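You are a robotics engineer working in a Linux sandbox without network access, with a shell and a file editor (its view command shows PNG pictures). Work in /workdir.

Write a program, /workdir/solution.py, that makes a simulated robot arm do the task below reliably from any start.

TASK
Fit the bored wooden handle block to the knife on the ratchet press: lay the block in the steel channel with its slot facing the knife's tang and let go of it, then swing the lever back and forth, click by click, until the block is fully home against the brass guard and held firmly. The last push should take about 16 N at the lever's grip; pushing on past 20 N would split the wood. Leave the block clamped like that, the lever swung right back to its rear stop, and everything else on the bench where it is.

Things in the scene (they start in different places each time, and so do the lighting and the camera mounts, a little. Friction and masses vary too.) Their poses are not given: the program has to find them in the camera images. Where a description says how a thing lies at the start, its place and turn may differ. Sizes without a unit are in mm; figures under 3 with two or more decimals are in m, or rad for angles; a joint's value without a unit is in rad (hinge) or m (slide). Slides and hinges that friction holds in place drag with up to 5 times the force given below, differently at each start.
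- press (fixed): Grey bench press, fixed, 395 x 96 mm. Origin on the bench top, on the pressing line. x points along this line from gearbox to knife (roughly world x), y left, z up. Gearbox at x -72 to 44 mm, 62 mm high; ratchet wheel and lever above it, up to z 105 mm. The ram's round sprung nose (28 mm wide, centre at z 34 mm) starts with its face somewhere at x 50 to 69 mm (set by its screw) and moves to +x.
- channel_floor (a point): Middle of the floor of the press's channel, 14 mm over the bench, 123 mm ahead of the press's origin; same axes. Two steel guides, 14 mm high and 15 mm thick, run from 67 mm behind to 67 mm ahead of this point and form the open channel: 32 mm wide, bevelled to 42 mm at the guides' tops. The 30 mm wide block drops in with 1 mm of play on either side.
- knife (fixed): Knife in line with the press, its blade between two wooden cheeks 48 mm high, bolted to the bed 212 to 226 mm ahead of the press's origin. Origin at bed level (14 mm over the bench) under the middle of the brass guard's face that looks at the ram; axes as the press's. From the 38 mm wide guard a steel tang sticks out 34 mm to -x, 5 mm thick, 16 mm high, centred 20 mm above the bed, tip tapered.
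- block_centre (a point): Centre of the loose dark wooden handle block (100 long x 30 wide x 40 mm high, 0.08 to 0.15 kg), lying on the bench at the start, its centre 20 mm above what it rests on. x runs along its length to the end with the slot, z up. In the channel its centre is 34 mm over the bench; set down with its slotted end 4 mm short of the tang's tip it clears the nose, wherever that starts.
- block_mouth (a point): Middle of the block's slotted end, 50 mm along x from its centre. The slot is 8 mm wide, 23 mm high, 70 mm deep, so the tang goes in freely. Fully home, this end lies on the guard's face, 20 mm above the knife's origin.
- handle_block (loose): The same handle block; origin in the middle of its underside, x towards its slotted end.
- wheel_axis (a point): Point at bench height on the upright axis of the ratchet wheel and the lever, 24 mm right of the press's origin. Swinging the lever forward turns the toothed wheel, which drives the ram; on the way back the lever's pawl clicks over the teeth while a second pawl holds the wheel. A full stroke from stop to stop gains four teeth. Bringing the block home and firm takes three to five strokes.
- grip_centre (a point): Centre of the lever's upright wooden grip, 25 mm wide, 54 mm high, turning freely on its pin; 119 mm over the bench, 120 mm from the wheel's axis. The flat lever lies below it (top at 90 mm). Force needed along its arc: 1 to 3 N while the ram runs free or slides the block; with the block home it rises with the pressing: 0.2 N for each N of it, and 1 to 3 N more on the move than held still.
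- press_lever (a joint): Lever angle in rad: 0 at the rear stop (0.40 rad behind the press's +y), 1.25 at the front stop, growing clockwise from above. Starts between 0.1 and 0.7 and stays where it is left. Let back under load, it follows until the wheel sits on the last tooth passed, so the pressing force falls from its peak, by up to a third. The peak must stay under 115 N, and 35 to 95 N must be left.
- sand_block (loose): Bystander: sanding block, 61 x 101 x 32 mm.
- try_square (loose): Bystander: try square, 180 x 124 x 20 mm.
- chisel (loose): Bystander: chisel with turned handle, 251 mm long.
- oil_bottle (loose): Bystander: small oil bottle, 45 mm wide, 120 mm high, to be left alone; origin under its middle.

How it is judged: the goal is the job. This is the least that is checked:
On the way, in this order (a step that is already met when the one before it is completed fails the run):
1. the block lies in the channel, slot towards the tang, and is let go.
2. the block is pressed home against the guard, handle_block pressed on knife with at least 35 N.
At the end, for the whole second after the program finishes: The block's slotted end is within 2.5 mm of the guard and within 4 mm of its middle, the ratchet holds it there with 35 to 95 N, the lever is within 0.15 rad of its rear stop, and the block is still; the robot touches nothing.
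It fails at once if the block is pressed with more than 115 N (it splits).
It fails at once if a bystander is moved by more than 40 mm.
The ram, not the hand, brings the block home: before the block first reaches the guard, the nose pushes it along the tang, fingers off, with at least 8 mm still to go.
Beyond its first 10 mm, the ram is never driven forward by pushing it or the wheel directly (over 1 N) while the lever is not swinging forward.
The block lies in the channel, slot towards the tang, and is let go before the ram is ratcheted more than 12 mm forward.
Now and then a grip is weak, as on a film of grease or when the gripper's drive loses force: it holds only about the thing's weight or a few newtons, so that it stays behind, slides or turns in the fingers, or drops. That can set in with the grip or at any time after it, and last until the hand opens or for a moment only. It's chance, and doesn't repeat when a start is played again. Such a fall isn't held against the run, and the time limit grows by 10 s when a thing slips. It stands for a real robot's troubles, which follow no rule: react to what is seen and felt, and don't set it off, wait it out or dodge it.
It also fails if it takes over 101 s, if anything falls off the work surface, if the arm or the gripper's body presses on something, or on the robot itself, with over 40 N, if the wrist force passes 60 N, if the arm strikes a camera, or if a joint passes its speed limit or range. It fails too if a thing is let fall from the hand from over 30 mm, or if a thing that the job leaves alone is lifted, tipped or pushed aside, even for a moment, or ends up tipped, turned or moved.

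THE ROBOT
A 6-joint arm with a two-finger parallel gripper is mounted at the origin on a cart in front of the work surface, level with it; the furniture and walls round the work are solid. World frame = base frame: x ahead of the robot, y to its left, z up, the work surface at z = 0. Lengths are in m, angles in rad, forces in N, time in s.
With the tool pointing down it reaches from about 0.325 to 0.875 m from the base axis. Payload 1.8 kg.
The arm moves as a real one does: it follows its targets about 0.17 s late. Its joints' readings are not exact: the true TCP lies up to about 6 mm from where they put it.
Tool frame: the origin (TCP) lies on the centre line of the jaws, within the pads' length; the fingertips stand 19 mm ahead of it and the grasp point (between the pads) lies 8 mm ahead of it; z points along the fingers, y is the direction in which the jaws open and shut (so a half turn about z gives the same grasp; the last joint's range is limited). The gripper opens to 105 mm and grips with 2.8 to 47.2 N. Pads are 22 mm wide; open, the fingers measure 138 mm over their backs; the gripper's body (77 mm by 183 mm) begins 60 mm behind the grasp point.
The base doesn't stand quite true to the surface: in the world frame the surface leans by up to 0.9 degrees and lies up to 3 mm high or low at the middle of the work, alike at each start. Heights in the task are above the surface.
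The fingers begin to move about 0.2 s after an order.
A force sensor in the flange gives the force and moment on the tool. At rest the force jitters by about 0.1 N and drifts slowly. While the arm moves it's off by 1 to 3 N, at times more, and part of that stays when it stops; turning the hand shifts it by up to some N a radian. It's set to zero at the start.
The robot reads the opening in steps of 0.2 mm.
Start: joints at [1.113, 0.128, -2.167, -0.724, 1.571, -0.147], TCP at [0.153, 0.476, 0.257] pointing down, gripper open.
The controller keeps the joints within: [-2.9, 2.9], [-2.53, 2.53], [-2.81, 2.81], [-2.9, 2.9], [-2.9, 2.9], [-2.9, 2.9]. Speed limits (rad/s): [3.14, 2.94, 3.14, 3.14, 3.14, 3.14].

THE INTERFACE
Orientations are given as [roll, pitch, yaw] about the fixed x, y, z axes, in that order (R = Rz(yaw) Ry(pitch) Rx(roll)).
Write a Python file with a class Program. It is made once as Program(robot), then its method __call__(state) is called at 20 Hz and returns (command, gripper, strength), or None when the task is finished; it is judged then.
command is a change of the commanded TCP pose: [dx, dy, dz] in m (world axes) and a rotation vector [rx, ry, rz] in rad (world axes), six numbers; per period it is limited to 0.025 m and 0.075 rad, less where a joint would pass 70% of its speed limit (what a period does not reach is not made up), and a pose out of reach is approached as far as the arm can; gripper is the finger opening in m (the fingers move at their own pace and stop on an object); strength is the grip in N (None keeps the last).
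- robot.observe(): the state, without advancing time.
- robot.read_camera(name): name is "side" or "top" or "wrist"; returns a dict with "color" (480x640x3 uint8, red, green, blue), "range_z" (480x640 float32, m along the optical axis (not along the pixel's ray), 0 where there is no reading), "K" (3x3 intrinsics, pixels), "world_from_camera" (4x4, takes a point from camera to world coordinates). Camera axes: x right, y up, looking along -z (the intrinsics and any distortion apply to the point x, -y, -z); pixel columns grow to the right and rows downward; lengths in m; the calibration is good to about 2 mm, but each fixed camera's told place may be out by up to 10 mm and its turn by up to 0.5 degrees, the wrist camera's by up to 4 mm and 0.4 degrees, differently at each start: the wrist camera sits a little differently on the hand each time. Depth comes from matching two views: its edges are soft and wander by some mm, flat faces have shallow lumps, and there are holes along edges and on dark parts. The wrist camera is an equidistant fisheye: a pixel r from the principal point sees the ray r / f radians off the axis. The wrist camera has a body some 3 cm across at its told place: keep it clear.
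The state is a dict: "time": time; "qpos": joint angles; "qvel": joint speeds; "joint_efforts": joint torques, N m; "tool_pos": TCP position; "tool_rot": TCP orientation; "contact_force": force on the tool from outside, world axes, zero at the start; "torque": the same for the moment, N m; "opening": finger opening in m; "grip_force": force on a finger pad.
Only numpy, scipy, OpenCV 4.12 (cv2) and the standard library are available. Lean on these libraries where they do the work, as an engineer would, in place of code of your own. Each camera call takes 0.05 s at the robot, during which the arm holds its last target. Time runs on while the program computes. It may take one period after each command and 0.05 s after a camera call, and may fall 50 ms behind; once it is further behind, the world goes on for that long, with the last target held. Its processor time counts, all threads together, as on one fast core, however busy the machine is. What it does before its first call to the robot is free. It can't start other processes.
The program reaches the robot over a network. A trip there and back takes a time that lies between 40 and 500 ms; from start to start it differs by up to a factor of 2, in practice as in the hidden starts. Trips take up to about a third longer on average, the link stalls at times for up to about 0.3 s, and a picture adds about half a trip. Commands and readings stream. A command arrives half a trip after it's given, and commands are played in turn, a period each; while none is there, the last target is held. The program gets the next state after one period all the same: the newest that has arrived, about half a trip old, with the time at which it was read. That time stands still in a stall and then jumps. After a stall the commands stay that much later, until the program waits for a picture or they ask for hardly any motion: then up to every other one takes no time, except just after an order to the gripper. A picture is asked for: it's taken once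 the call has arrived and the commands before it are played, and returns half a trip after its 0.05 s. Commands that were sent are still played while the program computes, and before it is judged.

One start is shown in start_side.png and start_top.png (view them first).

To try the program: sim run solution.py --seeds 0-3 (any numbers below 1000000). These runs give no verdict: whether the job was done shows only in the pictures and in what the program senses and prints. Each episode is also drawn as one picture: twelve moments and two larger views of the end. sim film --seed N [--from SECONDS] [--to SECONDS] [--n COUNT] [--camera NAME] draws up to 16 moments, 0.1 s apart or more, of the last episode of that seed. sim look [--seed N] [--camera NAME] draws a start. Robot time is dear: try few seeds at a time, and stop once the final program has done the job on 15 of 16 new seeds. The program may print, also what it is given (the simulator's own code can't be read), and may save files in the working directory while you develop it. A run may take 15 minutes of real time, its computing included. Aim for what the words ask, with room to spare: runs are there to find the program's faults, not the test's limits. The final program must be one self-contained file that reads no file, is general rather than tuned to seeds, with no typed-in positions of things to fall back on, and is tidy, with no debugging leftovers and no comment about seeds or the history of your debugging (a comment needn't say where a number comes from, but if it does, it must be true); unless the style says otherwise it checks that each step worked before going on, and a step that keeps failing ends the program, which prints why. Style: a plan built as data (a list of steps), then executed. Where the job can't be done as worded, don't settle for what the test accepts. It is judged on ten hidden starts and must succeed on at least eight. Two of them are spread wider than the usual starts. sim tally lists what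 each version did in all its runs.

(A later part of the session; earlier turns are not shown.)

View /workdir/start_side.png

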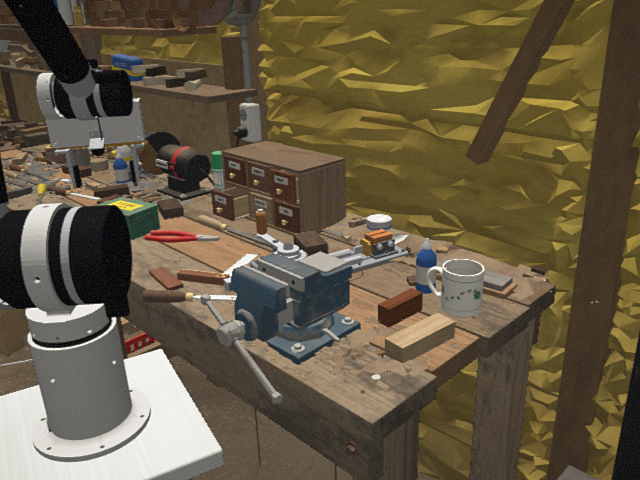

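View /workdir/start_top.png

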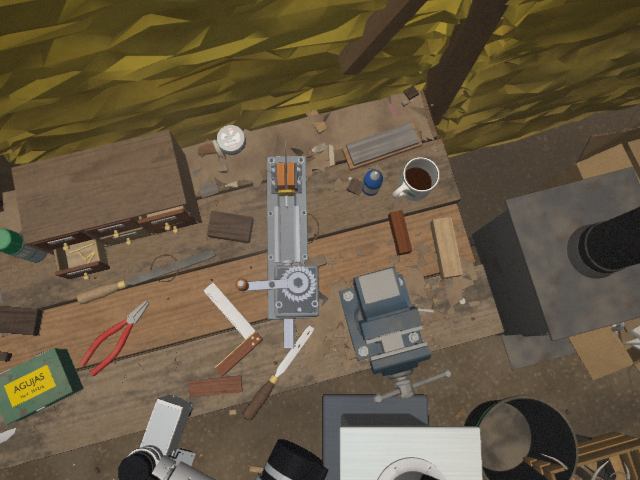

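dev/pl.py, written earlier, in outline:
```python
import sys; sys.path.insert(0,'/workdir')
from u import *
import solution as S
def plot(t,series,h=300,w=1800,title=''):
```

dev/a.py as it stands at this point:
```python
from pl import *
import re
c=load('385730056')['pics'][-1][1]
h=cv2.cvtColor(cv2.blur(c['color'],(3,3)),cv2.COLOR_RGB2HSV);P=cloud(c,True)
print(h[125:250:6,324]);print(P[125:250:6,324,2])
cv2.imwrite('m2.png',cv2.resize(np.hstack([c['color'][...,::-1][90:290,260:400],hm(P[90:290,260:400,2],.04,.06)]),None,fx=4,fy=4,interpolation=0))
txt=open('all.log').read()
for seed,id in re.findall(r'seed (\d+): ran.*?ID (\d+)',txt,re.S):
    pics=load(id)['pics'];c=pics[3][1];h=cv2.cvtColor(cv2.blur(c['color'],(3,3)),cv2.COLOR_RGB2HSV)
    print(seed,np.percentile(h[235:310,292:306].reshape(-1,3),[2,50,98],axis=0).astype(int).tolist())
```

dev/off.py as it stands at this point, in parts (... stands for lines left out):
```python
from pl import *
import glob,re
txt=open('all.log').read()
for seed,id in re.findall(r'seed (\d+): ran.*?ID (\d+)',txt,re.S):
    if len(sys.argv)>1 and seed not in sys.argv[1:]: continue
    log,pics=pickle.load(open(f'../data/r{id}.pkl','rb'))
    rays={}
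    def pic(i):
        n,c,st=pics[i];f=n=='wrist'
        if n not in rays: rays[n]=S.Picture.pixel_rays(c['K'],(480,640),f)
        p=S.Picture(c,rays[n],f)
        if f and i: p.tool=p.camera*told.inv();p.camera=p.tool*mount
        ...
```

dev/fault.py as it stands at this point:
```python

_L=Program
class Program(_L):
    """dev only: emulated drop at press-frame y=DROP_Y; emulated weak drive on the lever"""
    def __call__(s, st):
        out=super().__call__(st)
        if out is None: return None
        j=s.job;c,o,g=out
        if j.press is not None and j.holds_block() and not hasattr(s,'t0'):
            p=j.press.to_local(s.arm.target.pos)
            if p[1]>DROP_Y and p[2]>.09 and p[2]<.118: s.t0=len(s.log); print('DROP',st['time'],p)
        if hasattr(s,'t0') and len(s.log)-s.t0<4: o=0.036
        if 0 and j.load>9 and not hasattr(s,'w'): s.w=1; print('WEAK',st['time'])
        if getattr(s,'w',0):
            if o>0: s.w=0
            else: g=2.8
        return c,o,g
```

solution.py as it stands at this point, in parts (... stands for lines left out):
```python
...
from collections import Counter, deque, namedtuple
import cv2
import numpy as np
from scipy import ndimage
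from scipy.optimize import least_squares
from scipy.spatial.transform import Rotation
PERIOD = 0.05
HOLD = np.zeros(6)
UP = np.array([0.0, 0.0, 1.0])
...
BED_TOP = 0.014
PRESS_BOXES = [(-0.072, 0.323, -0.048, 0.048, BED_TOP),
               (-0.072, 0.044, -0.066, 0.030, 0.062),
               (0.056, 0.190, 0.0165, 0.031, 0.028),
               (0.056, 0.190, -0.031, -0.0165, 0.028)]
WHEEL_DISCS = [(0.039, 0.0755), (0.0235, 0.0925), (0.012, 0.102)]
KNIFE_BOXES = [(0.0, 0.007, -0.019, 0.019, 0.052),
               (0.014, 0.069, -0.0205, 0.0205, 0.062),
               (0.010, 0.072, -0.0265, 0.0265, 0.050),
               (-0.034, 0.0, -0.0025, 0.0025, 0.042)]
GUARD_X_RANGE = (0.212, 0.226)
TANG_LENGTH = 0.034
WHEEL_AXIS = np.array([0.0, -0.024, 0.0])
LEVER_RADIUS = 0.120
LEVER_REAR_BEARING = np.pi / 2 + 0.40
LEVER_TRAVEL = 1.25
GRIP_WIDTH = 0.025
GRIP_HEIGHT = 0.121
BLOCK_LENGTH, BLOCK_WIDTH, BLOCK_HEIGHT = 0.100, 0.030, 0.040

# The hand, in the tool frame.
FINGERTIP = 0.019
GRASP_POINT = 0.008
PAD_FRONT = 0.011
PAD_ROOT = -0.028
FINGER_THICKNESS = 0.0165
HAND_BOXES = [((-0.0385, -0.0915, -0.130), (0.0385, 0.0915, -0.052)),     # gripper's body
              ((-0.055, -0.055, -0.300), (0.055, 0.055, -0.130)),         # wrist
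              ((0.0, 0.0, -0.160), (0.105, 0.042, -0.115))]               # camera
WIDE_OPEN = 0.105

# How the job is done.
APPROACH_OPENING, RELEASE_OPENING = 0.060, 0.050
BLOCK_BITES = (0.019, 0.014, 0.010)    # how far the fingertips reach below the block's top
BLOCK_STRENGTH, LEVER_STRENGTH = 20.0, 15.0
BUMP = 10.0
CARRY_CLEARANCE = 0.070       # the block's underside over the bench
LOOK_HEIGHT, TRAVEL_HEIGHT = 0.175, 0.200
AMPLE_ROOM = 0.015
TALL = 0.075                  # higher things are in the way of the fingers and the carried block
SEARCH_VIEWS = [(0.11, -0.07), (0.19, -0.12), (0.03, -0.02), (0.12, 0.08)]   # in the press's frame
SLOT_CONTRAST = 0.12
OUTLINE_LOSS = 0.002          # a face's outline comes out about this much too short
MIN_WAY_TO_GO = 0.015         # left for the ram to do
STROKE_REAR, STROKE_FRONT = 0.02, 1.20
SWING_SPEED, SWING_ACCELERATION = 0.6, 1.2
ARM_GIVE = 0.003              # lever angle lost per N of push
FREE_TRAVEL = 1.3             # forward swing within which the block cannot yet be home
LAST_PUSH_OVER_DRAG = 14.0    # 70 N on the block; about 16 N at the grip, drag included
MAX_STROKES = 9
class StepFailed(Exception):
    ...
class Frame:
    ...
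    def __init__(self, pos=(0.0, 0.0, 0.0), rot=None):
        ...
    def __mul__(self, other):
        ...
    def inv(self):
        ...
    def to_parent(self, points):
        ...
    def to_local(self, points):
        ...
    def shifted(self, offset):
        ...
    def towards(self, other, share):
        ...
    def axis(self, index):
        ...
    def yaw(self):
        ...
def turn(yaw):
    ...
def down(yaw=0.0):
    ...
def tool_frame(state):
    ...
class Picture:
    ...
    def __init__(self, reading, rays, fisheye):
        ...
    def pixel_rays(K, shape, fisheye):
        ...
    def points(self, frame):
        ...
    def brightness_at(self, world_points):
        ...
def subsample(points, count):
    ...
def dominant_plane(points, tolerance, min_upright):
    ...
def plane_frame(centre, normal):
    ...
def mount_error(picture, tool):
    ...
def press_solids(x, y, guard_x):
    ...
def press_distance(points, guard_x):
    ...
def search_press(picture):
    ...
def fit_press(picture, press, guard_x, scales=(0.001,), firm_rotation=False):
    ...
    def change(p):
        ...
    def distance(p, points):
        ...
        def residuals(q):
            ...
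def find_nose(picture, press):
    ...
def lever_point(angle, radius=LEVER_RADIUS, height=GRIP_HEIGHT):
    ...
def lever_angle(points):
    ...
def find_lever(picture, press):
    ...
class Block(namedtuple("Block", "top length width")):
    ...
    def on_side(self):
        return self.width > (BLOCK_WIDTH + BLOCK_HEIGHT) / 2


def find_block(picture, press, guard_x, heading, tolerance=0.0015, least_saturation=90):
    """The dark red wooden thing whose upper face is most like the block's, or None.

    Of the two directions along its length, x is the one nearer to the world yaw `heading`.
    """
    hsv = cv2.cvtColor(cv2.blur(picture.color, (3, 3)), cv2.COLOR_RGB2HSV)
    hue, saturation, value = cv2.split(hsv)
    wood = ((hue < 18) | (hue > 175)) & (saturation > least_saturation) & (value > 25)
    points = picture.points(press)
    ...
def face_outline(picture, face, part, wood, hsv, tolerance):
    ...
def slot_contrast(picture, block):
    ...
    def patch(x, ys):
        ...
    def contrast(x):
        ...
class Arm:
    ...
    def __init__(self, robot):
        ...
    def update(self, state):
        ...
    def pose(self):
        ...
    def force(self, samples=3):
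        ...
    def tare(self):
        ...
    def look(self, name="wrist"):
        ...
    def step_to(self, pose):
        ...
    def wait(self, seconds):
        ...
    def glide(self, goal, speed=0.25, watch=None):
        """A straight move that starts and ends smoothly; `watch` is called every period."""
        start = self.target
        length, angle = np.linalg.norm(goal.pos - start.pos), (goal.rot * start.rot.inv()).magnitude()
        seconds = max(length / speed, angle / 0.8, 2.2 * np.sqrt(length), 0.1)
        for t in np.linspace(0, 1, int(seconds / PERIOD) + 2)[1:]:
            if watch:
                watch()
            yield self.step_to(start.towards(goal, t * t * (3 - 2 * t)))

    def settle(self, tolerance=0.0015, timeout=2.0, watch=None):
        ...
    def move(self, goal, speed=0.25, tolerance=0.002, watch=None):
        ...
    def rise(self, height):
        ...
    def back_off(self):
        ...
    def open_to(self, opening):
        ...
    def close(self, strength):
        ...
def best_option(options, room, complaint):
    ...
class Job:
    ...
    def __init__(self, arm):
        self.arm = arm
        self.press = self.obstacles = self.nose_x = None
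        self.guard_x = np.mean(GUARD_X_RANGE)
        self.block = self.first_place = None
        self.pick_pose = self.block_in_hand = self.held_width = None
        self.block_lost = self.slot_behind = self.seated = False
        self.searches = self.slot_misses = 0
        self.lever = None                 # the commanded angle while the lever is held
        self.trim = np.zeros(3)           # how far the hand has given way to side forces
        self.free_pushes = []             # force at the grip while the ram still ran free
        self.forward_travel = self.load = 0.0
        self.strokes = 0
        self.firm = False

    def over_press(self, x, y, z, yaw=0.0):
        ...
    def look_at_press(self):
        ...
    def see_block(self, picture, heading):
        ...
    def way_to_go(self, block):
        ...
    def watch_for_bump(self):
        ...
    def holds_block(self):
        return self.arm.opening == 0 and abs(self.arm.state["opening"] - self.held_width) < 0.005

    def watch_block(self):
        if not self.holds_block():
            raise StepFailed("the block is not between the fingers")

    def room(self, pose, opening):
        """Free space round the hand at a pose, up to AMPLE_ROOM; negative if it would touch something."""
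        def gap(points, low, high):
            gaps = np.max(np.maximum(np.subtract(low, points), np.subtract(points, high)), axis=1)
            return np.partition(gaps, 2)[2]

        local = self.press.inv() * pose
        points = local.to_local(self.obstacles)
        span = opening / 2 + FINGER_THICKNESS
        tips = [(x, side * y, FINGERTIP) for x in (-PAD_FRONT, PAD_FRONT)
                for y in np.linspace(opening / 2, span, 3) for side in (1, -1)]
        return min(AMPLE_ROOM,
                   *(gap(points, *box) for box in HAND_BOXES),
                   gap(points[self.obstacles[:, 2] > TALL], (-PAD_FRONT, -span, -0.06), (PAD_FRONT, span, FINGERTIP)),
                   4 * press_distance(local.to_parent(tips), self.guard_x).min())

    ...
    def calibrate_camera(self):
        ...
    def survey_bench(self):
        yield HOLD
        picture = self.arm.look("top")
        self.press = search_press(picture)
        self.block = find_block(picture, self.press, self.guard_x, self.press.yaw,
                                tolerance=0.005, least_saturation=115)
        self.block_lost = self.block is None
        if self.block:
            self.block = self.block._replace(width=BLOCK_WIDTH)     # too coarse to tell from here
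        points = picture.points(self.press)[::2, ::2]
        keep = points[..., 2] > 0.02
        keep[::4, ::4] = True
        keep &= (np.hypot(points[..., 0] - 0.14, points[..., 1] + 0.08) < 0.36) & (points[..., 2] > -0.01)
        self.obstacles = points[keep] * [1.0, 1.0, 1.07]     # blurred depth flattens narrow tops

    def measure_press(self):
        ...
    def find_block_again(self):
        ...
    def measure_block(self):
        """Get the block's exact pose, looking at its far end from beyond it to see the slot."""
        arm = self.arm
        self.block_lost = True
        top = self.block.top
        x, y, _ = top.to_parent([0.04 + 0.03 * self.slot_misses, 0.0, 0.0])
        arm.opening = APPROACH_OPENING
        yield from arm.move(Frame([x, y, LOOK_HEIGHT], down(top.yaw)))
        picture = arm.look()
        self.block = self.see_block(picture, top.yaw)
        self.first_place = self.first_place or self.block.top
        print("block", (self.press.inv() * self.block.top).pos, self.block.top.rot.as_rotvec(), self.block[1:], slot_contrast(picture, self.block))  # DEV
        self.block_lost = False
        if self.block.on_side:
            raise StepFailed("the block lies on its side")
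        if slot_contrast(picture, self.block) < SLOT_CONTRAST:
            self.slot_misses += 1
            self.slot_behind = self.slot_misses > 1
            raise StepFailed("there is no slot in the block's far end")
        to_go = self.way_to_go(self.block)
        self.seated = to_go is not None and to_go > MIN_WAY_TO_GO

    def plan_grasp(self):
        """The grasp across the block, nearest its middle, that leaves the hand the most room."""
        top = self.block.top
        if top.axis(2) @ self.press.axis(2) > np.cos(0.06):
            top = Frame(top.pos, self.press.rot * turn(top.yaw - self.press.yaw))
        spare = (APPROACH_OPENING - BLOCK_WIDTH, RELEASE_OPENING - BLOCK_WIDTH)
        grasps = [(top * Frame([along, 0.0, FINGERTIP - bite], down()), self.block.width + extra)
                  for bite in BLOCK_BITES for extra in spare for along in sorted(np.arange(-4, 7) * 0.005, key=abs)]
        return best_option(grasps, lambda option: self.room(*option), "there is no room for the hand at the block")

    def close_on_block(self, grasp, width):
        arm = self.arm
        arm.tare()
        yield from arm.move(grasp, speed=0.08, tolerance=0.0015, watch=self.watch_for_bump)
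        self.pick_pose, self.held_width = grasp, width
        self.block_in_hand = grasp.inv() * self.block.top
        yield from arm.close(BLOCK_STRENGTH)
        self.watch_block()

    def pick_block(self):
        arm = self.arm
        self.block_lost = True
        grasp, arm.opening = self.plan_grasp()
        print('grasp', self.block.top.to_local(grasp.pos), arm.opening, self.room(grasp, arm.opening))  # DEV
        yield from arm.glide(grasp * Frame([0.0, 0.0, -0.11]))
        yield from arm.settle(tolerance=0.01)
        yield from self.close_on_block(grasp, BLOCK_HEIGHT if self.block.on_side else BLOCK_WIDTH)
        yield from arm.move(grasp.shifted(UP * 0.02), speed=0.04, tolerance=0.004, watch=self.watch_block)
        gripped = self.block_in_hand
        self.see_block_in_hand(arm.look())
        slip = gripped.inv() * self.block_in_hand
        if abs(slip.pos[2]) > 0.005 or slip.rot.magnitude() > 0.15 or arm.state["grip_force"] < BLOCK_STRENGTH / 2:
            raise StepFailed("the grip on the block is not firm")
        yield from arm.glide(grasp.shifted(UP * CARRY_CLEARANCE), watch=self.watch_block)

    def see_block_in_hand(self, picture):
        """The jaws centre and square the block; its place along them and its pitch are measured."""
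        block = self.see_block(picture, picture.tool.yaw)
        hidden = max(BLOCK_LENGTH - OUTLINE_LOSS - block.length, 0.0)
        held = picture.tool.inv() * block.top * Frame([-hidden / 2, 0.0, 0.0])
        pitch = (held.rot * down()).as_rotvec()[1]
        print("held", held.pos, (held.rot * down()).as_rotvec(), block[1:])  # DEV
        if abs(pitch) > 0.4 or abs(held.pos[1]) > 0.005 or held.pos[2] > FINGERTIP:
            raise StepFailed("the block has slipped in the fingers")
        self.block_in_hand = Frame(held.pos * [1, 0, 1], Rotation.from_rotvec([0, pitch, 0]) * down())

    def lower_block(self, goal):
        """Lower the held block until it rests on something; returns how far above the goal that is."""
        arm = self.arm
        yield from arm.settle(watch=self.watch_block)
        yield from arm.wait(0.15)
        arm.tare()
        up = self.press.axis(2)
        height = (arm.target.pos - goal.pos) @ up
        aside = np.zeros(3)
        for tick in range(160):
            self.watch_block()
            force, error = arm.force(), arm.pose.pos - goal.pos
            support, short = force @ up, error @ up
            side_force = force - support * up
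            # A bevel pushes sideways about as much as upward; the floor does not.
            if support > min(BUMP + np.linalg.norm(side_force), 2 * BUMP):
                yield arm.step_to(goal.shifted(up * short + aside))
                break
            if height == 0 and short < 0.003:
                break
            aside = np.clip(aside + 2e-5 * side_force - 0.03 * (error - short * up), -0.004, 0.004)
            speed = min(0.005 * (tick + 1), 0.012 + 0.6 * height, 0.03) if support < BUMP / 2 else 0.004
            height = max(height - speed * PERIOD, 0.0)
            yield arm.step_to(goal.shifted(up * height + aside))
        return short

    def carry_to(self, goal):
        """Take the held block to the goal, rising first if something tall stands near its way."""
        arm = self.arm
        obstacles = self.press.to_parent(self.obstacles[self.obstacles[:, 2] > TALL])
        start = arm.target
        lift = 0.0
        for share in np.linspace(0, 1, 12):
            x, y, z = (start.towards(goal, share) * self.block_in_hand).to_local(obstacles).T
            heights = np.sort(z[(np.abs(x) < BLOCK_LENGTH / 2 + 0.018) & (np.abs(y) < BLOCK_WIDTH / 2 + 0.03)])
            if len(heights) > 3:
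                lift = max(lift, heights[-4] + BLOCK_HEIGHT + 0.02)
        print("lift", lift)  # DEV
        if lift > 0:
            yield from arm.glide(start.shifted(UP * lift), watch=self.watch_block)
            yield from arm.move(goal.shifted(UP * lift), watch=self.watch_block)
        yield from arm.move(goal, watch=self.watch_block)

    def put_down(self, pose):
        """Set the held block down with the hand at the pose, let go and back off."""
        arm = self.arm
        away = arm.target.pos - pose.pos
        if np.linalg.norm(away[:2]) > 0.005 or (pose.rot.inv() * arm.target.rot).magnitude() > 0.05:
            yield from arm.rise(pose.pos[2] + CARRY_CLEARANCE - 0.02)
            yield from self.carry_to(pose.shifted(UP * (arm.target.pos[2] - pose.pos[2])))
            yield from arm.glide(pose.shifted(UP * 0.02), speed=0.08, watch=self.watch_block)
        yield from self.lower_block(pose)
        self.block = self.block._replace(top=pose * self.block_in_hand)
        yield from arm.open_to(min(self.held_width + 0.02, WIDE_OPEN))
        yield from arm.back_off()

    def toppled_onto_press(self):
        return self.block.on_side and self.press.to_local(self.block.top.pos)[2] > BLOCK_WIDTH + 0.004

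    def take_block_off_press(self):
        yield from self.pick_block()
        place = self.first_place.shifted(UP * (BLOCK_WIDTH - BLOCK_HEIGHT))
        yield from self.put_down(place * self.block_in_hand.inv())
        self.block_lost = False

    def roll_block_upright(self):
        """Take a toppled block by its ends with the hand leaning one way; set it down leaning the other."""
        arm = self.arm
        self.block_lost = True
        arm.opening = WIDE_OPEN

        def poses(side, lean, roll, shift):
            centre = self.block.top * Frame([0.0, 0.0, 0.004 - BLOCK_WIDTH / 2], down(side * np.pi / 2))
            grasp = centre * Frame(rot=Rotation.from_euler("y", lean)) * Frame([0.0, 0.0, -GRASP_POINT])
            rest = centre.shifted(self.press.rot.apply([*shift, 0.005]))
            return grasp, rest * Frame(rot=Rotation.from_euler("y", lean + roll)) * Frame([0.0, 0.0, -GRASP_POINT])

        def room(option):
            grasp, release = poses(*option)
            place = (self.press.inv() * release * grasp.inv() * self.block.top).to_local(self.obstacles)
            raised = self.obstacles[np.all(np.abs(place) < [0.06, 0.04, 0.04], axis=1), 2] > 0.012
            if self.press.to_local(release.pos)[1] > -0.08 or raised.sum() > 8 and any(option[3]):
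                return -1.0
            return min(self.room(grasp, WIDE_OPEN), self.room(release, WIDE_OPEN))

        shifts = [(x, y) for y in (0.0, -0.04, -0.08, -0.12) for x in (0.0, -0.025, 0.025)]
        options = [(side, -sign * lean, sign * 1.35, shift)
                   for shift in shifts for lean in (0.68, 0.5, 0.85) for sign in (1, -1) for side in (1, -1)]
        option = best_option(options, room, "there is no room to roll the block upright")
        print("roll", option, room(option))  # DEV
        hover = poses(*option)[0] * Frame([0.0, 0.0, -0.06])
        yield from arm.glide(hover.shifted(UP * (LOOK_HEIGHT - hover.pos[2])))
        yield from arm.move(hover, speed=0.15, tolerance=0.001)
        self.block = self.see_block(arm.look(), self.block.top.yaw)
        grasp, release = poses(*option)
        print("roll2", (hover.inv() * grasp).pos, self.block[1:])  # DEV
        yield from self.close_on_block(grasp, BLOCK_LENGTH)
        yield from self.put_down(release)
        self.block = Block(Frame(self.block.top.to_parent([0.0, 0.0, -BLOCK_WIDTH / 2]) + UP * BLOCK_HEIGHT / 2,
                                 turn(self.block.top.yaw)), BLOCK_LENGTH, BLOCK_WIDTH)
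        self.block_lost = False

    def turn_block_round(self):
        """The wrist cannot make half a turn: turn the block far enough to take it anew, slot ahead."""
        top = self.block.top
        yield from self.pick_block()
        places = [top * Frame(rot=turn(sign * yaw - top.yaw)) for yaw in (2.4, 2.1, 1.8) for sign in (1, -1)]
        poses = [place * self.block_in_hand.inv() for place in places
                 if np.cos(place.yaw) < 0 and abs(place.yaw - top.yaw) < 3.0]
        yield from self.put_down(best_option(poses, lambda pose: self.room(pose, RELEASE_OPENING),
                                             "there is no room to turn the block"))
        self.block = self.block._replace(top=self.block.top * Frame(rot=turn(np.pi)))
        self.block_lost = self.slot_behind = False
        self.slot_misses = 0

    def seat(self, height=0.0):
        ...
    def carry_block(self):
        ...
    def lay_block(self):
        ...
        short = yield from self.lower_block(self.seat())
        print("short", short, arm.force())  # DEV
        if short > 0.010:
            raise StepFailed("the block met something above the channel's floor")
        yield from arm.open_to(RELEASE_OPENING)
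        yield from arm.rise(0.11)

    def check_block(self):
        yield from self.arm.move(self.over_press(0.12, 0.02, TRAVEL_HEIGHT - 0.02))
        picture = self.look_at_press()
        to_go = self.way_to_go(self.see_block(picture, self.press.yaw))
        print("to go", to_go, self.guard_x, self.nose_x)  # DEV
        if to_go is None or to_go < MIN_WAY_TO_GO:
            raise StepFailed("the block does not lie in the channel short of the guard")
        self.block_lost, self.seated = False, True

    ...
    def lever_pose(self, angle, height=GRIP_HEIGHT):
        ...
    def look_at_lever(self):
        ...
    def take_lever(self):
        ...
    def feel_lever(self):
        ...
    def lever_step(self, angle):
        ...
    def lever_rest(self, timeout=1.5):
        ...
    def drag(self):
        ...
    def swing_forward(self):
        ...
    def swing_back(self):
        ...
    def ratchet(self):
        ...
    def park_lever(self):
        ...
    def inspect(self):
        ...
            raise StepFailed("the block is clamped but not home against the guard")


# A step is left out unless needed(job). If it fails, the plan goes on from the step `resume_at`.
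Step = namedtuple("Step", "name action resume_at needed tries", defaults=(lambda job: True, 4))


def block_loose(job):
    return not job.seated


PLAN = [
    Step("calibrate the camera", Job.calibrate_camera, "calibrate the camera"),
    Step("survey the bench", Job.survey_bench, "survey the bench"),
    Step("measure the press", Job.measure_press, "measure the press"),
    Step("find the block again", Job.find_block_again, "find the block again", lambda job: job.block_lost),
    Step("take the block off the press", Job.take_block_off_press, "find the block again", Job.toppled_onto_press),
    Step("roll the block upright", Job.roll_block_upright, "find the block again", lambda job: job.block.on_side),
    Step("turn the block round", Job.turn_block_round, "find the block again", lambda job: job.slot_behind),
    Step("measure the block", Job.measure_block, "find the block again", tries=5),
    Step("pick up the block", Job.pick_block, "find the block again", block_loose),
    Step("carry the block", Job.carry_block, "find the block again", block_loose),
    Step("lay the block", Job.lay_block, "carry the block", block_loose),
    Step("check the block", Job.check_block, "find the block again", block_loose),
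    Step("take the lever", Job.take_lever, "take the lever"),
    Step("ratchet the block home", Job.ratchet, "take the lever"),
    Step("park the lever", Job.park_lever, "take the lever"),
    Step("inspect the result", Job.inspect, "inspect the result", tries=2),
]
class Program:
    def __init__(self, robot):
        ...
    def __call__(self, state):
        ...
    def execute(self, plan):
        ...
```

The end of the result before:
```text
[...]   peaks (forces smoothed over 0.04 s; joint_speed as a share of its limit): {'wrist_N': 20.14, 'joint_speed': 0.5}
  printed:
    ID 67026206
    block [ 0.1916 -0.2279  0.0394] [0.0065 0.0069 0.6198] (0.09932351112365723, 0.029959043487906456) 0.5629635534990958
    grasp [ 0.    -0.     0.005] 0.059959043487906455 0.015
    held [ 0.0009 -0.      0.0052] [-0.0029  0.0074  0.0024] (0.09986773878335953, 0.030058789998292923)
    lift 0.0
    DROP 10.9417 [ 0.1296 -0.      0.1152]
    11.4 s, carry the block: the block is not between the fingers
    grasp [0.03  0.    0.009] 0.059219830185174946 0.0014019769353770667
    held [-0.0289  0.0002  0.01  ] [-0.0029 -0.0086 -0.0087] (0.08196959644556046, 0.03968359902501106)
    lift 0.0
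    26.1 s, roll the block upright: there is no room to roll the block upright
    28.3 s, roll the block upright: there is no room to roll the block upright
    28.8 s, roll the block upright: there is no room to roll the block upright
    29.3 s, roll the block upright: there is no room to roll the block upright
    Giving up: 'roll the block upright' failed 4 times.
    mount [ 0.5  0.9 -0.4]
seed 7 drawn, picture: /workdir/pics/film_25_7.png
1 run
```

```bash
cd /workdir; sim film --seed 6 --from 11.0 --to 15 --n 4 --camera top >/dev/null; sim film --seed 6 --from 11.1 --to 12.2 --n 12 --camera wrist; cd dev; cat > a.py <<'E'
from pl import *
p=load('40055118')['pics'];q=load('67026206')['pics']
ims=[p[-1][1]['color'],p[5][1]['color'],q[5][1]['color'],q[-1][1]['color']]
cv2.imwrite('m2.png',np.vstack([np.hstack(ims[:2]),np.hstack(ims[2:])])[...,::-1])
E
python3 a.py
```

View /workdir/dev/m2.png

View /workdir/pics/part_3_6.png

View /workdir/pics/film_23_7.png

```text
picture: /workdir/pics/part_3_6.png
```

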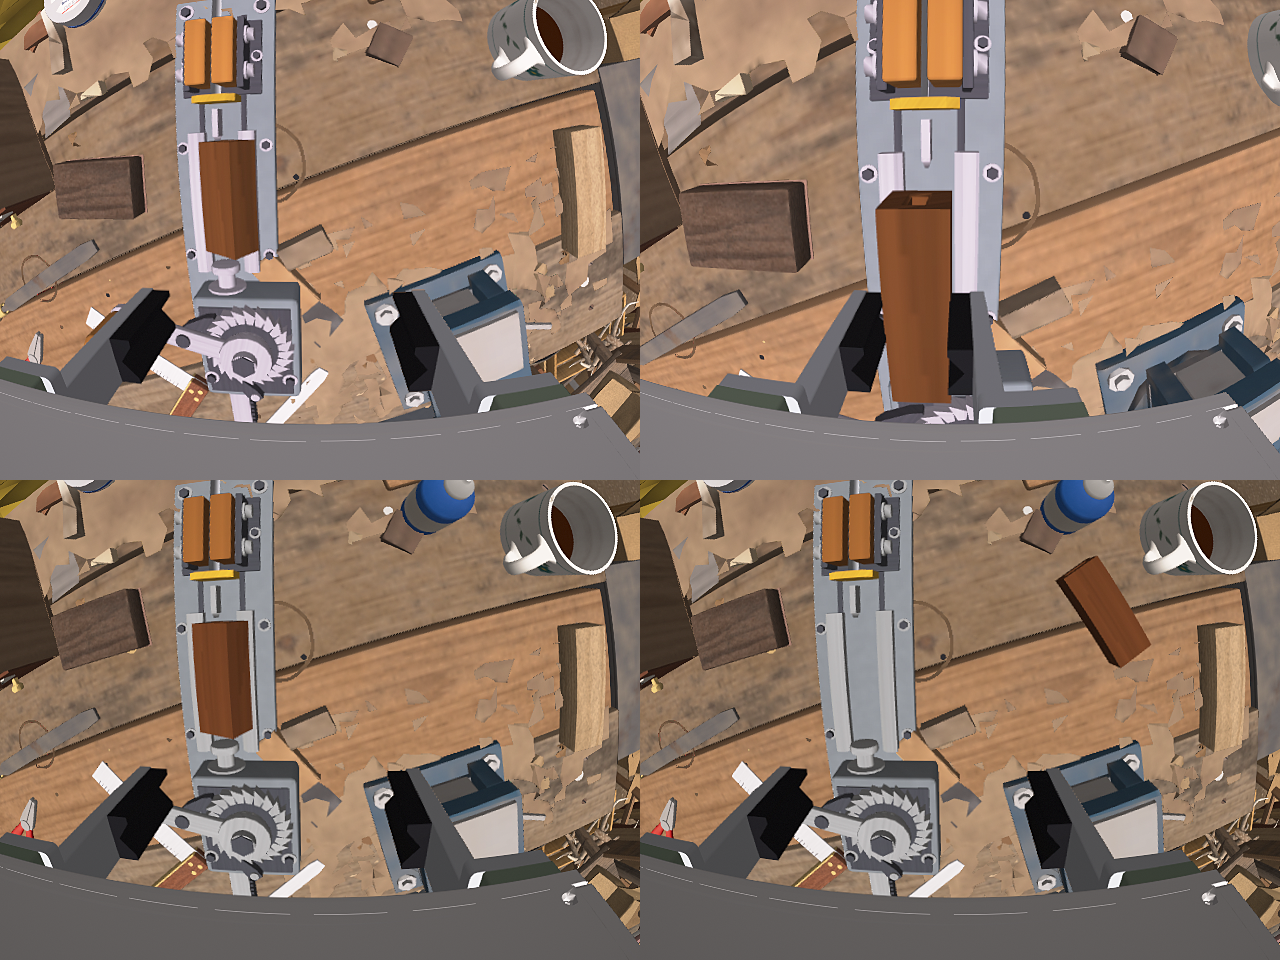

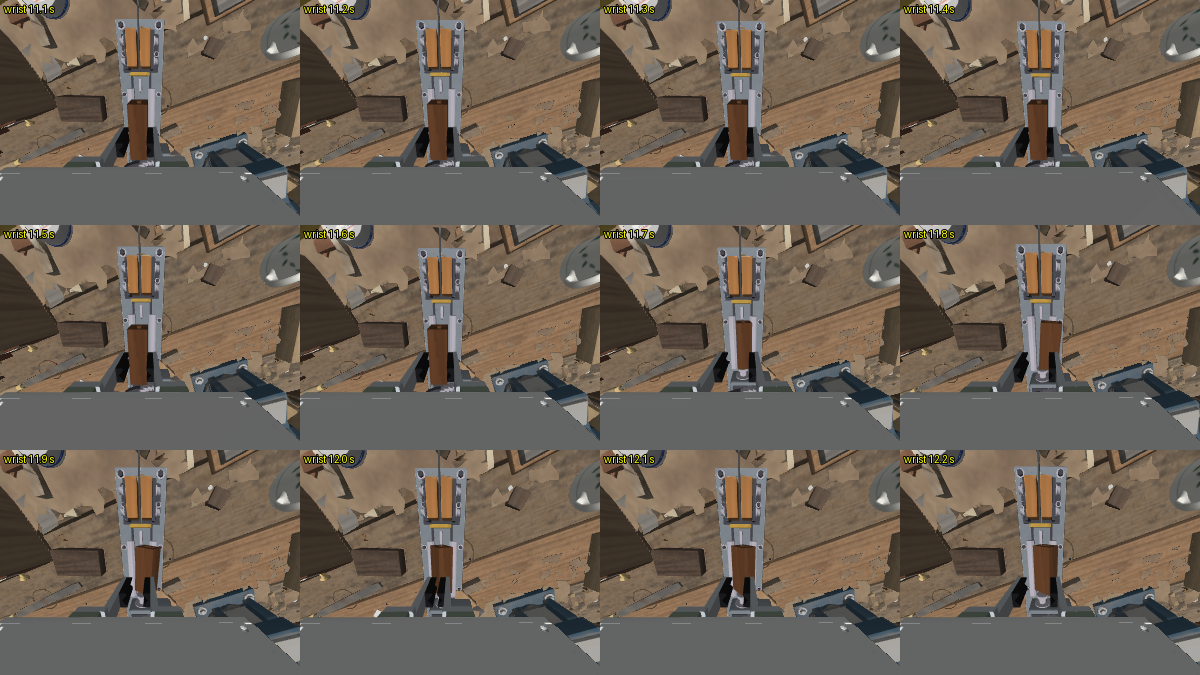

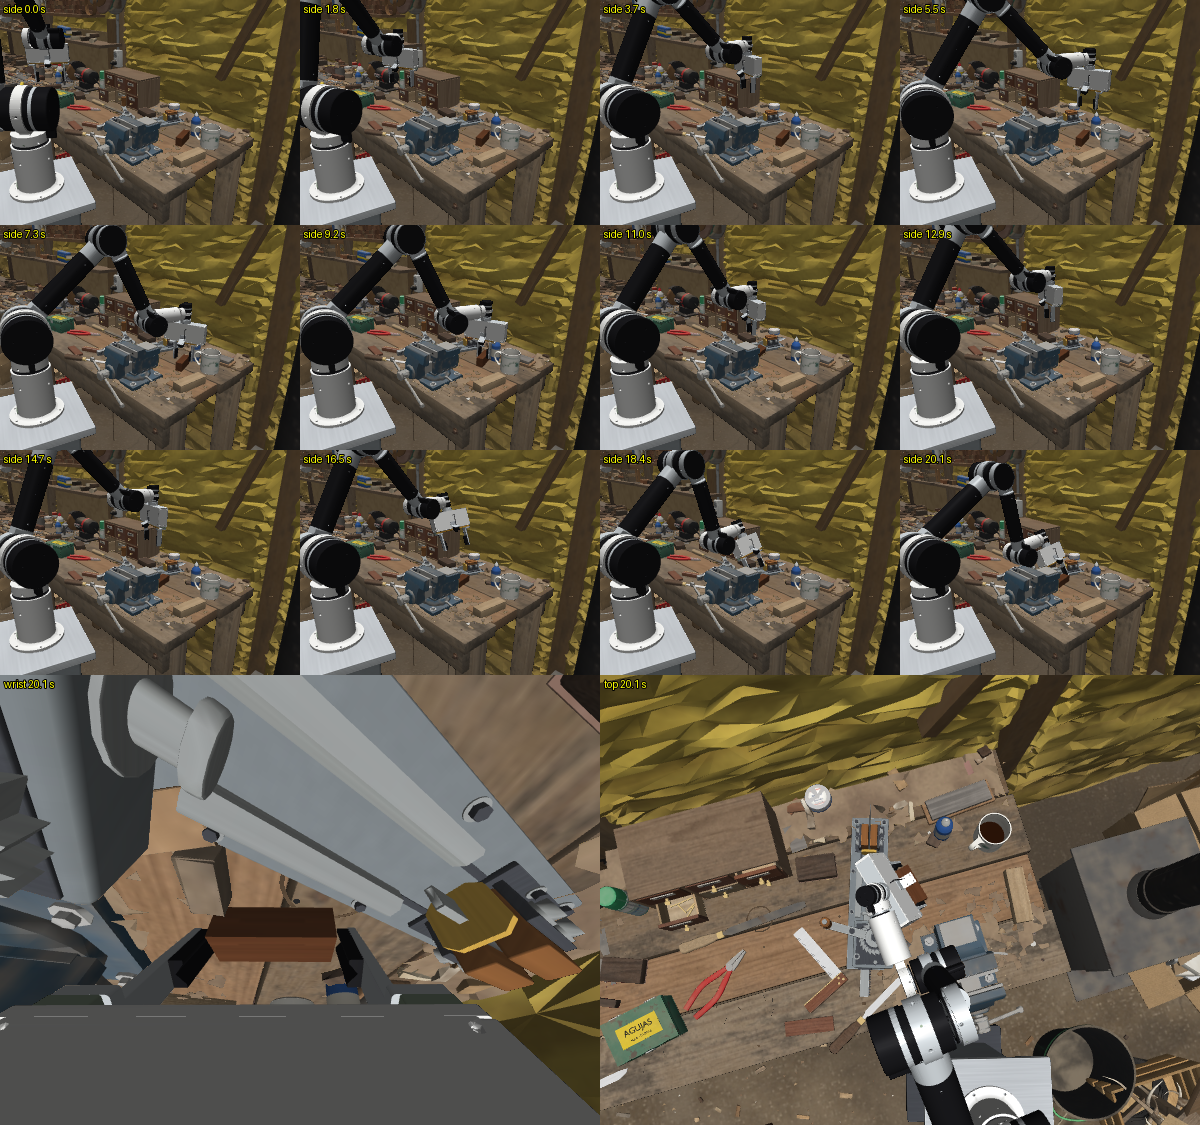

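```bash
cd /workdir/dev; cat > a.py <<'E'
from pl import *
import re
from scipy.optimize import least_squares
log,pics=pickle.load(open('../data/r67026206.pkl','rb'));log+=pickle.load(open('../data/r566661289.pkl','rb'))[0]
q=np.array([l['st']['qpos'] for l in log]);p=np.array([l['st']['tool_pos'] for l in log]);Z=R.from_euler('xyz',[l['st']['tool_rot'] for l in log]).as_matrix()[:,:,2]
def fk(a,q,Z):
    t2=q[:,1];t3=t2-q[:,2];t4=t3+q[:,3]
    r4=a[0]*np.sin(t2)+a[1]*np.sin(t3)+a[6]*np.cos(t3);z4=a[3]+a[0]*np.cos(t2)+a[1]*np.cos(t3)-a[6]*np.sin(t3)
    r=r4+a[2]*np.sin(t4);z=z4+a[2]*np.cos(t4);c,s=np.cos(q[:,0]),np.sin(q[:,0])
    return np.c_[r*c-a[4]*s,r*s+a[4]*c,z]+a[5]*Z,np.c_[r4*c-a[4]*s,r4*s+a[4]*c,z4]
r=least_squares(lambda a:(fk(a,q,Z)[0]-p).ravel(),[.4,.4,.1,.2,.07,.2,0]);print(r.x,np.abs(r.fun).max())
txt=open('all.log').read()
for seed,id in re.findall(r'seed (\d+): ran.*?ID (\d+)',txt,re.S)[:17]:
    try: log,pics=pickle.load(open(f'../data/r{id}.pkl','rb'))
    except: continue
    q=np.array([l['st']['qpos'] for l in log]);Z=R.from_euler('xyz',[l['st']['tool_rot'] for l in log]).as_matrix()[:,:,2]
    J=fk(r.x,q,Z)[1];i=J[:,2].argmin();P=cloud(pics[1][1])[100:400,300:480].reshape(-1,3);P=P[P[:,2]>.11];P=P[(P[:,0]<.56)&(P[:,1]<.16)&(P[:,0]>.3)]
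    print(seed,J[i],'vise top',np.percentile(P[:,2],99.5),P[P[:,2]>np.percentile(P[:,2],90)].mean(0))
E
python3 a.py; cd ..; sim film --seed 14 --from 6.5 --to 7.6 --n 2 --camera side
```

```text
[ 0.3937  0.3212  0.2038  0.277   0.0731  0.1972 -0.    ] 4.440892098500626e-16
0 [0.425  0.1144 0.2366] vise top 0.1591292118885345 [0.3681 0.075  0.1559]
1 [0.4121 0.0679 0.2348] vise top 0.15201083008541305 [0.3658 0.0751 0.1491]
2 [0.3719 0.0953 0.2349] vise top 0.15725900306539486 [0.3722 0.0633 0.1542]
3 [0.4074 0.0825 0.2354] vise top 0.16612067648610115 [0.3661 0.0521 0.1633]
4 [0.382  0.0522 0.2356] vise top 0.15380965616049302 [0.3599 0.0752 0.1508]
5 [0.4361 0.0717 0.2326] vise top 0.15072362896533215 [0.3611 0.0526 0.1478]
6 [0.4497 0.0902 0.2329] vise top 0.15067883575135987 [0.3586 0.0549 0.1479]
7 [0.4316 0.0659 0.233 ] vise top 0.15641307783220318 [0.3676 0.0654 0.1531]
8 [0.3764 0.0524 0.2332] vise top 0.15670798271570519 [0.3557 0.0449 0.1539]
9 [0.4    0.068  0.2341] vise top 0.15107434328229308 [0.3802 0.0502 0.148 ]
10 [0.4088 0.0635 0.2329] vise top 0.15137202071898279 [0.3599 0.0727 0.1486]
11 [0.3917 0.1074 0.234 ] vise top 0.15087377526797272 [0.3465 0.055  0.1479]
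12 [0.3888 0.0562 0.2343] vise top 0.15160500143788178 [0.3574 0.0597 0.1491]
13 [0.4128 0.0882 0.2379] vise top 0.1579981393796427 [0.3724 0.064  0.1551]
14 [0.3709 0.0664 0.2344] vise top 0.15318941685415424 [0.3703 0.072  0.1504]
15 [0.3771 0.0536 0.237 ] vise top 0.15330678454456195 [0.3549 0.075  0.1497]
12 [0.3888 0.0565 0.2342] vise top 0.15160500143788178 [0.3574 0.0597 0.1491]
picture: /workdir/pics/part_4_14.png
```

```bash
cd /workdir; cat > dev/edit5.py <<'E'
s=open('/workdir/solution.py').read()
def rep(a,b):
    global s
    assert s.count(a)==1,(s.count(a),a)
    s=s.replace(a,b)
def between(a,b,new):
    global s
    i=s.index(a);j=s.index(b,i);s=s[:i]+new+s[j:]
rep("GRASP_POINT = 0.008\n","")
rep('''WIDE_OPEN = 0.105
''','''WIDE_OPEN = 0.105
WRIST_LENGTH, LAST_LINK = 0.197, 0.204    # from the TCP to joint 5, and on to joint 4
FOREARM_RADIUS = 0.052                    # of the housing at joint 4
''')
rep("AMPLE_ROOM = 0.015","AMPLE_ROOM = 0.010")
rep("points[keep] * [1.0, 1.0, 1.07]     # blurred","points[keep] + UP * 0.004     # blurred")
rep('''        return min(AMPLE_ROOM,
''','''        wrist = pose.to_parent([0.0, 0.0, -WRIST_LENGTH])
        link = np.cross(np.cross(UP, wrist), -pose.axis(2))
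        forearm = self.press.to_local(wrist - LAST_LINK * link / np.linalg.norm(link))
        reach = np.array([0.09, 0.09, FOREARM_RADIUS])
        return min(AMPLE_ROOM,
                   gap(self.obstacles, forearm - reach, forearm + reach),
''')
rep('''        return self.width > (BLOCK_WIDTH + BLOCK_HEIGHT) / 2
''','''        return self.width > (BLOCK_WIDTH + BLOCK_HEIGHT) / 2

    @property
    def centre(self):
        return self.top.to_parent([0.0, 0.0, -(BLOCK_WIDTH if self.on_side else BLOCK_HEIGHT) / 2])

    @property
    def roll(self):
        """Turn about its length away from upright, within a quarter turn."""
        roll = self.top.rot.as_euler("xyz")[0]
        return roll - np.copysign(np.pi / 2, roll) if self.on_side else roll
''')
rep("        self.block = self.first_place = None\n        self.pick_pose = self.block_in_hand = self.held_width = None\n","        self.block = self.pick_pose = self.block_in_hand = self.held_width = None\n")
rep("        self.first_place = self.first_place or self.block.top\n","")
rep('''        if self.block.on_side:
            raise StepFailed("the block lies on its side")
''','''        if block_toppled(self):
            raise StepFailed("the block does not stand upright")
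''')
between("    def plan_grasp","    def see_block_in_hand",'''    def plan_grasp(self):
        """The grasp across the block, nearest its middle, that leaves the hand enough room."""
        top = self.block.top
        if top.axis(2) @ self.press.axis(2) > np.cos(0.06):
            top = Frame(top.pos, self.press.rot * turn(top.yaw - self.press.yaw))
        grasps = [(top * Frame([along, 0.0, FINGERTIP - bite], down()), opening)
                  for bite in BLOCK_BITES for opening in (APPROACH_OPENING, 0.044)
                  for along in sorted(np.arange(-4, 7) * 0.005, key=abs)]
        return best_option(grasps, lambda option: self.room(*option), "there is no room for the hand at the block")

    def close_on_block(self, grasp):
        arm = self.arm
        self.block_lost = True
        yield from arm.glide(grasp.shifted(UP * (LOOK_HEIGHT - 0.02 - grasp.pos[2])))
        yield from arm.settle(tolerance=0.01)
        arm.tare()
        yield from arm.move(grasp, speed=0.08, tolerance=0.0015, watch=self.watch_for_bump)
        self.pick_pose = grasp
        self.block_in_hand = grasp.inv() * self.block.top
        self.held_width = yield from arm.close(BLOCK_STRENGTH)

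    def pick_block(self):
        arm = self.arm
        self.block_lost = True
        grasp, arm.opening = self.plan_grasp()
        print('grasp', self.block.top.to_local(grasp.pos), arm.opening, self.room(grasp, arm.opening))  # DEV
        yield from self.close_on_block(grasp)
        if abs(self.held_width - BLOCK_WIDTH) > 0.004:
            raise StepFailed("the fingers did not close on the block's sides")
        yield from arm.move(grasp.shifted(UP * 0.02), speed=0.04, tolerance=0.004, watch=self.watch_block)
        gripped = self.block_in_hand
        self.see_block_in_hand(arm.look())
        slip = gripped.inv() * self.block_in_hand
        if abs(slip.pos[2]) > 0.005 or slip.rot.magnitude() > 0.15 or arm.state["grip_force"] < BLOCK_STRENGTH / 2:
            raise StepFailed("the grip on the block is not firm")

''')
rep('''        return self.arm.opening == 0 and abs(self.arm.state["opening"] - self.held_width) < 0.005
''','''        return self.arm.opening == 0 and self.arm.state["opening"] > BLOCK_WIDTH - 0.005
''')
between("    def carry_to","    def turn_block_round",'''    def carry_to(self, goal):
        """Take the held block to the goal, higher than the straight way if something stands near that."""
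        arm = self.arm
        obstacles = self.press.to_parent(self.obstacles[self.obstacles[:, 2] > BLOCK_HEIGHT + 0.012])
        start = arm.target
        highest = 0.0
        for share in np.linspace(0, 1, 12):
            top = start.towards(goal, share) * self.block_in_hand
            x, y, _ = Frame(top.pos, turn(top.yaw)).to_local(obstacles).T
            heights = np.sort(obstacles[(np.abs(x) < BLOCK_LENGTH / 2 + 0.012) & (np.abs(y) < 0.035), 2])
            if len(heights) > 3:
                highest = max(highest, heights[-4] + BLOCK_HEIGHT + 0.025)
        print("carry over", highest)  # DEV
        height = max(highest, goal.pos[2], start.pos[2])
        yield from arm.glide(start.shifted(UP * (height - start.pos[2])), watch=self.watch_block)
        yield from arm.glide(goal.shifted(UP * (height - goal.pos[2])), watch=self.watch_block)
        if height > goal.pos[2] + 0.002:
            yield from arm.settle(tolerance=0.004, watch=self.watch_block)
        yield from arm.glide(goal, speed=0.1, watch=self.watch_block)

    def put_down(self, pose):
        """Set the held block down with the hand at the pose, let go and back off."""
        arm = self.arm
        away = arm.target.pos - pose.pos
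        if np.linalg.norm(away[:2]) > 0.005 or (pose.rot.inv() * arm.target.rot).magnitude() > 0.05:
            yield from arm.rise(OVER_THE_PRESS)
            yield from self.carry_to(pose.shifted(UP * 0.025))
        yield from self.lower_block(pose)
        yield from arm.open_to(self.held_width + 0.016)
        yield from arm.back_off()

    def right_block(self):
        """Pinch a toppled block as it lies, roll the hand and set the block down so that it falls upright.

        The hand has room to roll by about a third of a quarter turn. A block flat on its side is
        therefore first laid in the channel, where it stays leaning, and righted in a second go.
        """
        arm = self.arm
        block = self.block
        self.block_lost = True
        arm.opening = PINCH_OPENING
        centre = Frame(block.centre, turn(block.top.yaw))
        flat = abs(block.roll) > 1.25
        tips = np.arange(0.004 if flat else -0.010, 0.007, 0.002)      # over the block's centre
        grasp = best_option([centre * Frame([0.0, 0.0, FINGERTIP + tip], down()) for tip in tips],
                            lambda pose: min(self.room(pose, PINCH_OPENING), self.room(pose, BLOCK_HEIGHT)),
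                            "there is no room for the hand at the toppled block")
        if flat:
            places = [(self.seat_x(), 0.0, z) for z in (0.044, 0.048, 0.052)]
            rolls = [0.58]
        else:
            places = [(x, y, z) for z in (0.030, 0.036, 0.042) for y in (-0.12, -0.16, -0.10) for x in (0.14, 0.12, 0.17)]
            rolls = [-np.clip(block.roll, -most, most) for most in (0.6, 0.5)]
        releases = [self.press * Frame(place, Rotation.from_euler("x", roll)) * centre.inv() * grasp
                    for roll in rolls for place in places]
        release = best_option(releases, lambda pose: self.room(pose, PINCH_OPENING),
                              "there is no room to right the block")
        print("right", block.roll, self.press.to_local(centre.pos), self.press.to_local(grasp.pos), self.press.to_local(release.pos), self.room(release, PINCH_OPENING))  # DEV
        yield from self.close_on_block(grasp)
        print("width", self.held_width)  # DEV
        self.watch_block()
        yield from self.put_down(release)
        yield from self.find_block_again()

''')
rep('''        yield from self.put_down(best_option(poses, lambda pose: self.room(pose, RELEASE_OPENING),
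                                             "there is no room to turn the block"))
        self.block = self.block._replace(top=self.block.top * Frame(rot=turn(np.pi)))
''','''        pose = best_option(poses, lambda pose: self.room(pose, RELEASE_OPENING), "there is no room to turn the block")
        yield from self.put_down(pose)
        self.block = self.block._replace(top=pose * self.block_in_hand * Frame(rot=turn(np.pi)))
''')
between("    def seat(","    def check_block",'''    def seat_x(self):
        """Where the block's centre goes in the channel, clear of both the tang and the nose."""
        tip = self.guard_x - TANG_LENGTH
        return tip - np.clip((tip - self.nose_x - BLOCK_LENGTH) / 2, 0.004, 0.010) - BLOCK_LENGTH / 2

    def seat(self, height=0.0, aside=0.0):
        """Tool pose that holds the block `height` over its place in the channel."""
        top = Frame([self.seat_x(), aside, BED_TOP + BLOCK_HEIGHT + height])
        return self.press * top * self.block_in_hand.inv()

    def carry_block(self):
        """Bring the block alongside the channel, then sideways in, low over the guide."""
        arm = self.arm
        if self.press.to_local(arm.target.pos)[1] > ALONGSIDE:
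            yield from arm.rise(OVER_THE_PRESS)
            yield from self.carry_to(self.seat(0.045))
            yield from arm.settle(watch=self.watch_block)
            self.see_block_in_hand(self.look_at_press())
            yield from arm.glide(self.seat(0.036), watch=self.watch_block)
            return
        yield from self.carry_to(self.seat(CROSSING_HEIGHT, ALONGSIDE))
        yield from arm.settle(tolerance=0.003, watch=self.watch_block)
        arm.tare()
        yield from arm.glide(self.seat(CROSSING_HEIGHT), speed=0.09, watch=self.watch_held_block)

    def lay_block(self):
        arm = self.arm
        short = yield from self.lower_block(self.seat())
        print("short", short, arm.force())  # DEV
        if short > 0.010:
            raise StepFailed("the block met something above the channel's floor")
        yield from arm.open_to(RELEASE_OPENING)
        yield from arm.rise(0.11)

''')
rep('''    def room(self''','''    def watch_held_block(self):
        self.watch_block()
        self.watch_for_bump()

    def room(self''')
rep("CARRY_CLEARANCE = 0.070       # the block's underside over the bench\n","""CROSSING_HEIGHT = 0.023       # the block's underside over the bed while it crosses the guide
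ALONGSIDE = -0.080            # y from which it crosses
OVER_THE_PRESS = 0.110        # TCP height at which a held block clears the knife
""")
rep("APPROACH_OPENING, RELEASE_OPENING = 0.060, 0.050","PINCH_OPENING, APPROACH_OPENING, RELEASE_OPENING = 0.066, 0.060, 0.050")
rep("TALL = 0.075                  # higher things are in the way of the fingers and the carried block","TALL = 0.075                  # things higher than this may be in the fingers' way")
between('    Step("take the block off','    Step("turn the block round"','''    Step("right the block", Job.right_block, "find the block again", block_toppled),
''')
rep('''def block_loose(job):
    return not job.seated
''','''def block_loose(job):
    return not job.seated


def block_toppled(job):
    return abs(job.block.roll) > 0.15
''')
between("        self.block = find_block(picture, self.press, self.guard_x, self.press.yaw,\n","        points = picture.points(self.press)[::2",'''        block = find_block(picture, self.press, self.guard_x, self.press.yaw, tolerance=0.005, least_saturation=115)
        self.block_lost = block is None
        if block:       # from this far only its place and heading can be told
            self.block = Block(Frame(block.top.pos, turn(block.top.yaw)), BLOCK_LENGTH, BLOCK_WIDTH)
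''')
rep('''        start = self.target
        length''','''        start = self.target
        length''')
rep('''        seconds = max(length / speed, angle / 0.8, 2.2 * np.sqrt(length), 0.1)
''','''        seconds = max(length / speed, angle / 0.8, 2.2 * np.sqrt(length))
''')
rep('''        yield from arm.settle(watch=self.watch_block)
        yield from arm.wait(0.15)
        arm.tare()
        up =''','''        yield from arm.settle(tolerance=0.002, watch=self.watch_block)
        arm.tare()
        up =''')
open('/workdir/solution.py','w').write(s)
E
python3 dev/edit5.py
sed -i 's/ and p\[2\]>.09 and p\[2\]<.118//' dev/fault.py
cat > dev/drop.sh <<'E'
cd /workdir; (cat solution.py dev/tail.py dev/fault.py; echo "DROP_Y=$2") > dev/d$1.py; sim run dev/d$1.py --seeds $1 | grep -v -E "stroke [123]|picture"
E
bash dev/drop.sh 6 -0.001;  bash dev/drop.sh 7 -0.02;  bash dev/drop.sh 8 -0.05
```

```text
seed 6: ran (71.82 s, 0.25 s of it while the program computed)
  peaks (forces smoothed over 0.04 s; joint_speed as a share of its limit): {'wrist_N': 32.21, 'joint_speed': 0.39}
  printed:
    ID 257647260
    block [ 0.2157 -0.1787  0.0406] [0.0149 0.013  0.447 ] (0.09923586249351501, 0.03007364831864834) 0.4980487944039733
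    grasp [ 0.    -0.     0.005] 0.06 0.01
    held [-0.0002 -0.0004  0.0058] [ 0.001   0.002  -0.0032] (0.09971985965967178, 0.029930219054222107)
    carry over 0.0
    DROP 11.7917 [ 0.1261 -0.0007  0.0828]
    12.4 s, lay the block: the block is not between the fingers
    carry over 0.0
    12.9 s, carry the block: the block is not between the fingers
    right 0.3322685679464179 [ 0.1254 -0.0031  0.0379] [ 0.1252 -0.0029  0.0509] [ 0.14   -0.1158  0.0423] 0.01
    width 0.037185
    carry over 0.0
    block [ 0.1405 -0.1173  0.0402] [ 0.0152  0.014  -0.1073] (0.09843076020479202, 0.029616111889481544) 0.5402485797203972
    grasp [0. 0. 0.] 0.06 0.01
    held [ 0.     -0.0004  0.0008] [ 0.0026  0.0016 -0.0055] (0.0995694100856781, 0.030143002048134804)
    carry over 0.0
    short 0.0025684863285656318 [-0.6095 -3.3885  0.9477]
    to go 0.041608787065628164 0.2176904237616585 0.06827575
    stroke 4 0.9404657410307526 16.68176608889255 2.38049860530462 True
    park -0.02950000000000001 (np.float64(0.014810187974807931), np.float64(-1.7253602146449603))
    parked 0.02973995889456349
    end gap 0.0006511061550384251
    Done: the block is home and clamped, the lever is at its rear stop.
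    mount [ 0.3 -1.8  1.6]
1 run
seed 7: ran (31.98 s, 0.27 s of it while the program computed)
  peaks (forces smoothed over 0.04 s; joint_speed as a share of its limit): {'wrist_N': 6.44, 'joint_speed': 0.44}
  printed:
    ID 325494252
    block [ 0.1916 -0.2279  0.0394] [0.0091 0.009  0.6196] (0.09925701469182968, 0.029947903007268906) 0.564746043747073
    grasp [0. 0. 0.] 0.06 0.01
    held [ 0.     -0.      0.0007] [-0.0015  0.0053 -0.0003] (0.09973372519016266, 0.030213145539164543)
    carry over 0.0
    DROP 11.8 [ 0.1274 -0.0151  0.0777]
    12.6 s, lay the block: the block is not between the fingers
    carry over 0.0
    13.1 s, carry the block: the block is not between the fingers
    right -1.113590327513199 [0.1236 0.004  0.0363] [0.1233 0.0041 0.0513] [ 0.17   -0.1672  0.0552] 0.005488285757745182
    width 0.046833
    carry over 0.0
    block [ 0.1706 -0.1484  0.0297] [ 0.0193  0.0171 -0.0993] (0.09891664981842041, 0.0406007394194603) 0.040502410825451834
    28.4 s, measure the block: the block does not stand upright
    28.4 s, right the block: there is no room to right the block
    29.9 s, right the block: there is no room to right the block
    30.2 s, right the block: there is no room to right the block
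    30.4 s, right the block: there is no room to right the block
    Giving up: 'right the block' failed 4 times.
    mount [ 0.5  0.9 -0.4]
1 run
seed 8: ran (43.65 s, 0.27 s of it while the program computed)
  peaks (forces smoothed over 0.04 s; joint_speed as a share of its limit): {'wrist_N': 27.77, 'joint_speed': 0.33}
  printed:
    ID 360266633
    block [ 0.0808 -0.2303  0.0391] [ 0.0117  0.0121 -0.0975] (0.09867008030414581, 0.03018656000494957) 0.5812827607579009
    grasp [0. 0. 0.] 0.06 0.01
    held [-0.0004  0.      0.0011] [0.0044 0.0003 0.0016] (0.09903824329376221, 0.02985082007944584)
    carry over 0.0
    DROP 12.4083 [ 0.1283 -0.0466  0.0781]
    short 0.020458722411235298 [-3.279   2.8226 17.7011]
    14.1 s, lay the block: the block met something above the channel's floor
    carry over 0.0
    held [-0.     -0.0006  0.0114] [-0.2036 -0.0016 -0.0077] (0.09956482797861099, 0.029562119394540787)
    short 0.010042431075543373 [-3.8348  2.5622 16.598 ]
    17.9 s, lay the block: the block met something above the channel's floor
    carry over 0.0
    held [-0.0001 -0.0009  0.0108] [-0.2403 -0.0121  0.0076] (0.09921595454216003, 0.029526695609092712)
    short 0.009104369681767699 [-3.5978  3.8318 19.2626]
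    to go None 0.2216126631305883 0.06396404
    24.7 s, check the block: the block does not lie in the channel short of the guard
    right -0.989299645203495 [0.1288 0.0091 0.0377] [0.1286 0.0092 0.0507] [ 0.12   -0.1673  0.0527] 0.01
    width 0.048441000000000005
    carry over 0.0
    block [ 0.1206 -0.1468  0.0295] [0.015  0.0118 0.1004] (0.09896881133317947, 0.039935823529958725) 0.09588896477426688
    39.5 s, measure the block: the block does not stand upright
    39.5 s, right the block: there is no room to right the block
    41.0 s, right the block: there is no room to right the block
    41.5 s, right the block: there is no room to right the block
    41.9 s, right the block: there is no room to right the block
    Giving up: 'right the block' failed 4 times.
    mount [ 1.   1.1 -0.2]
1 run
```

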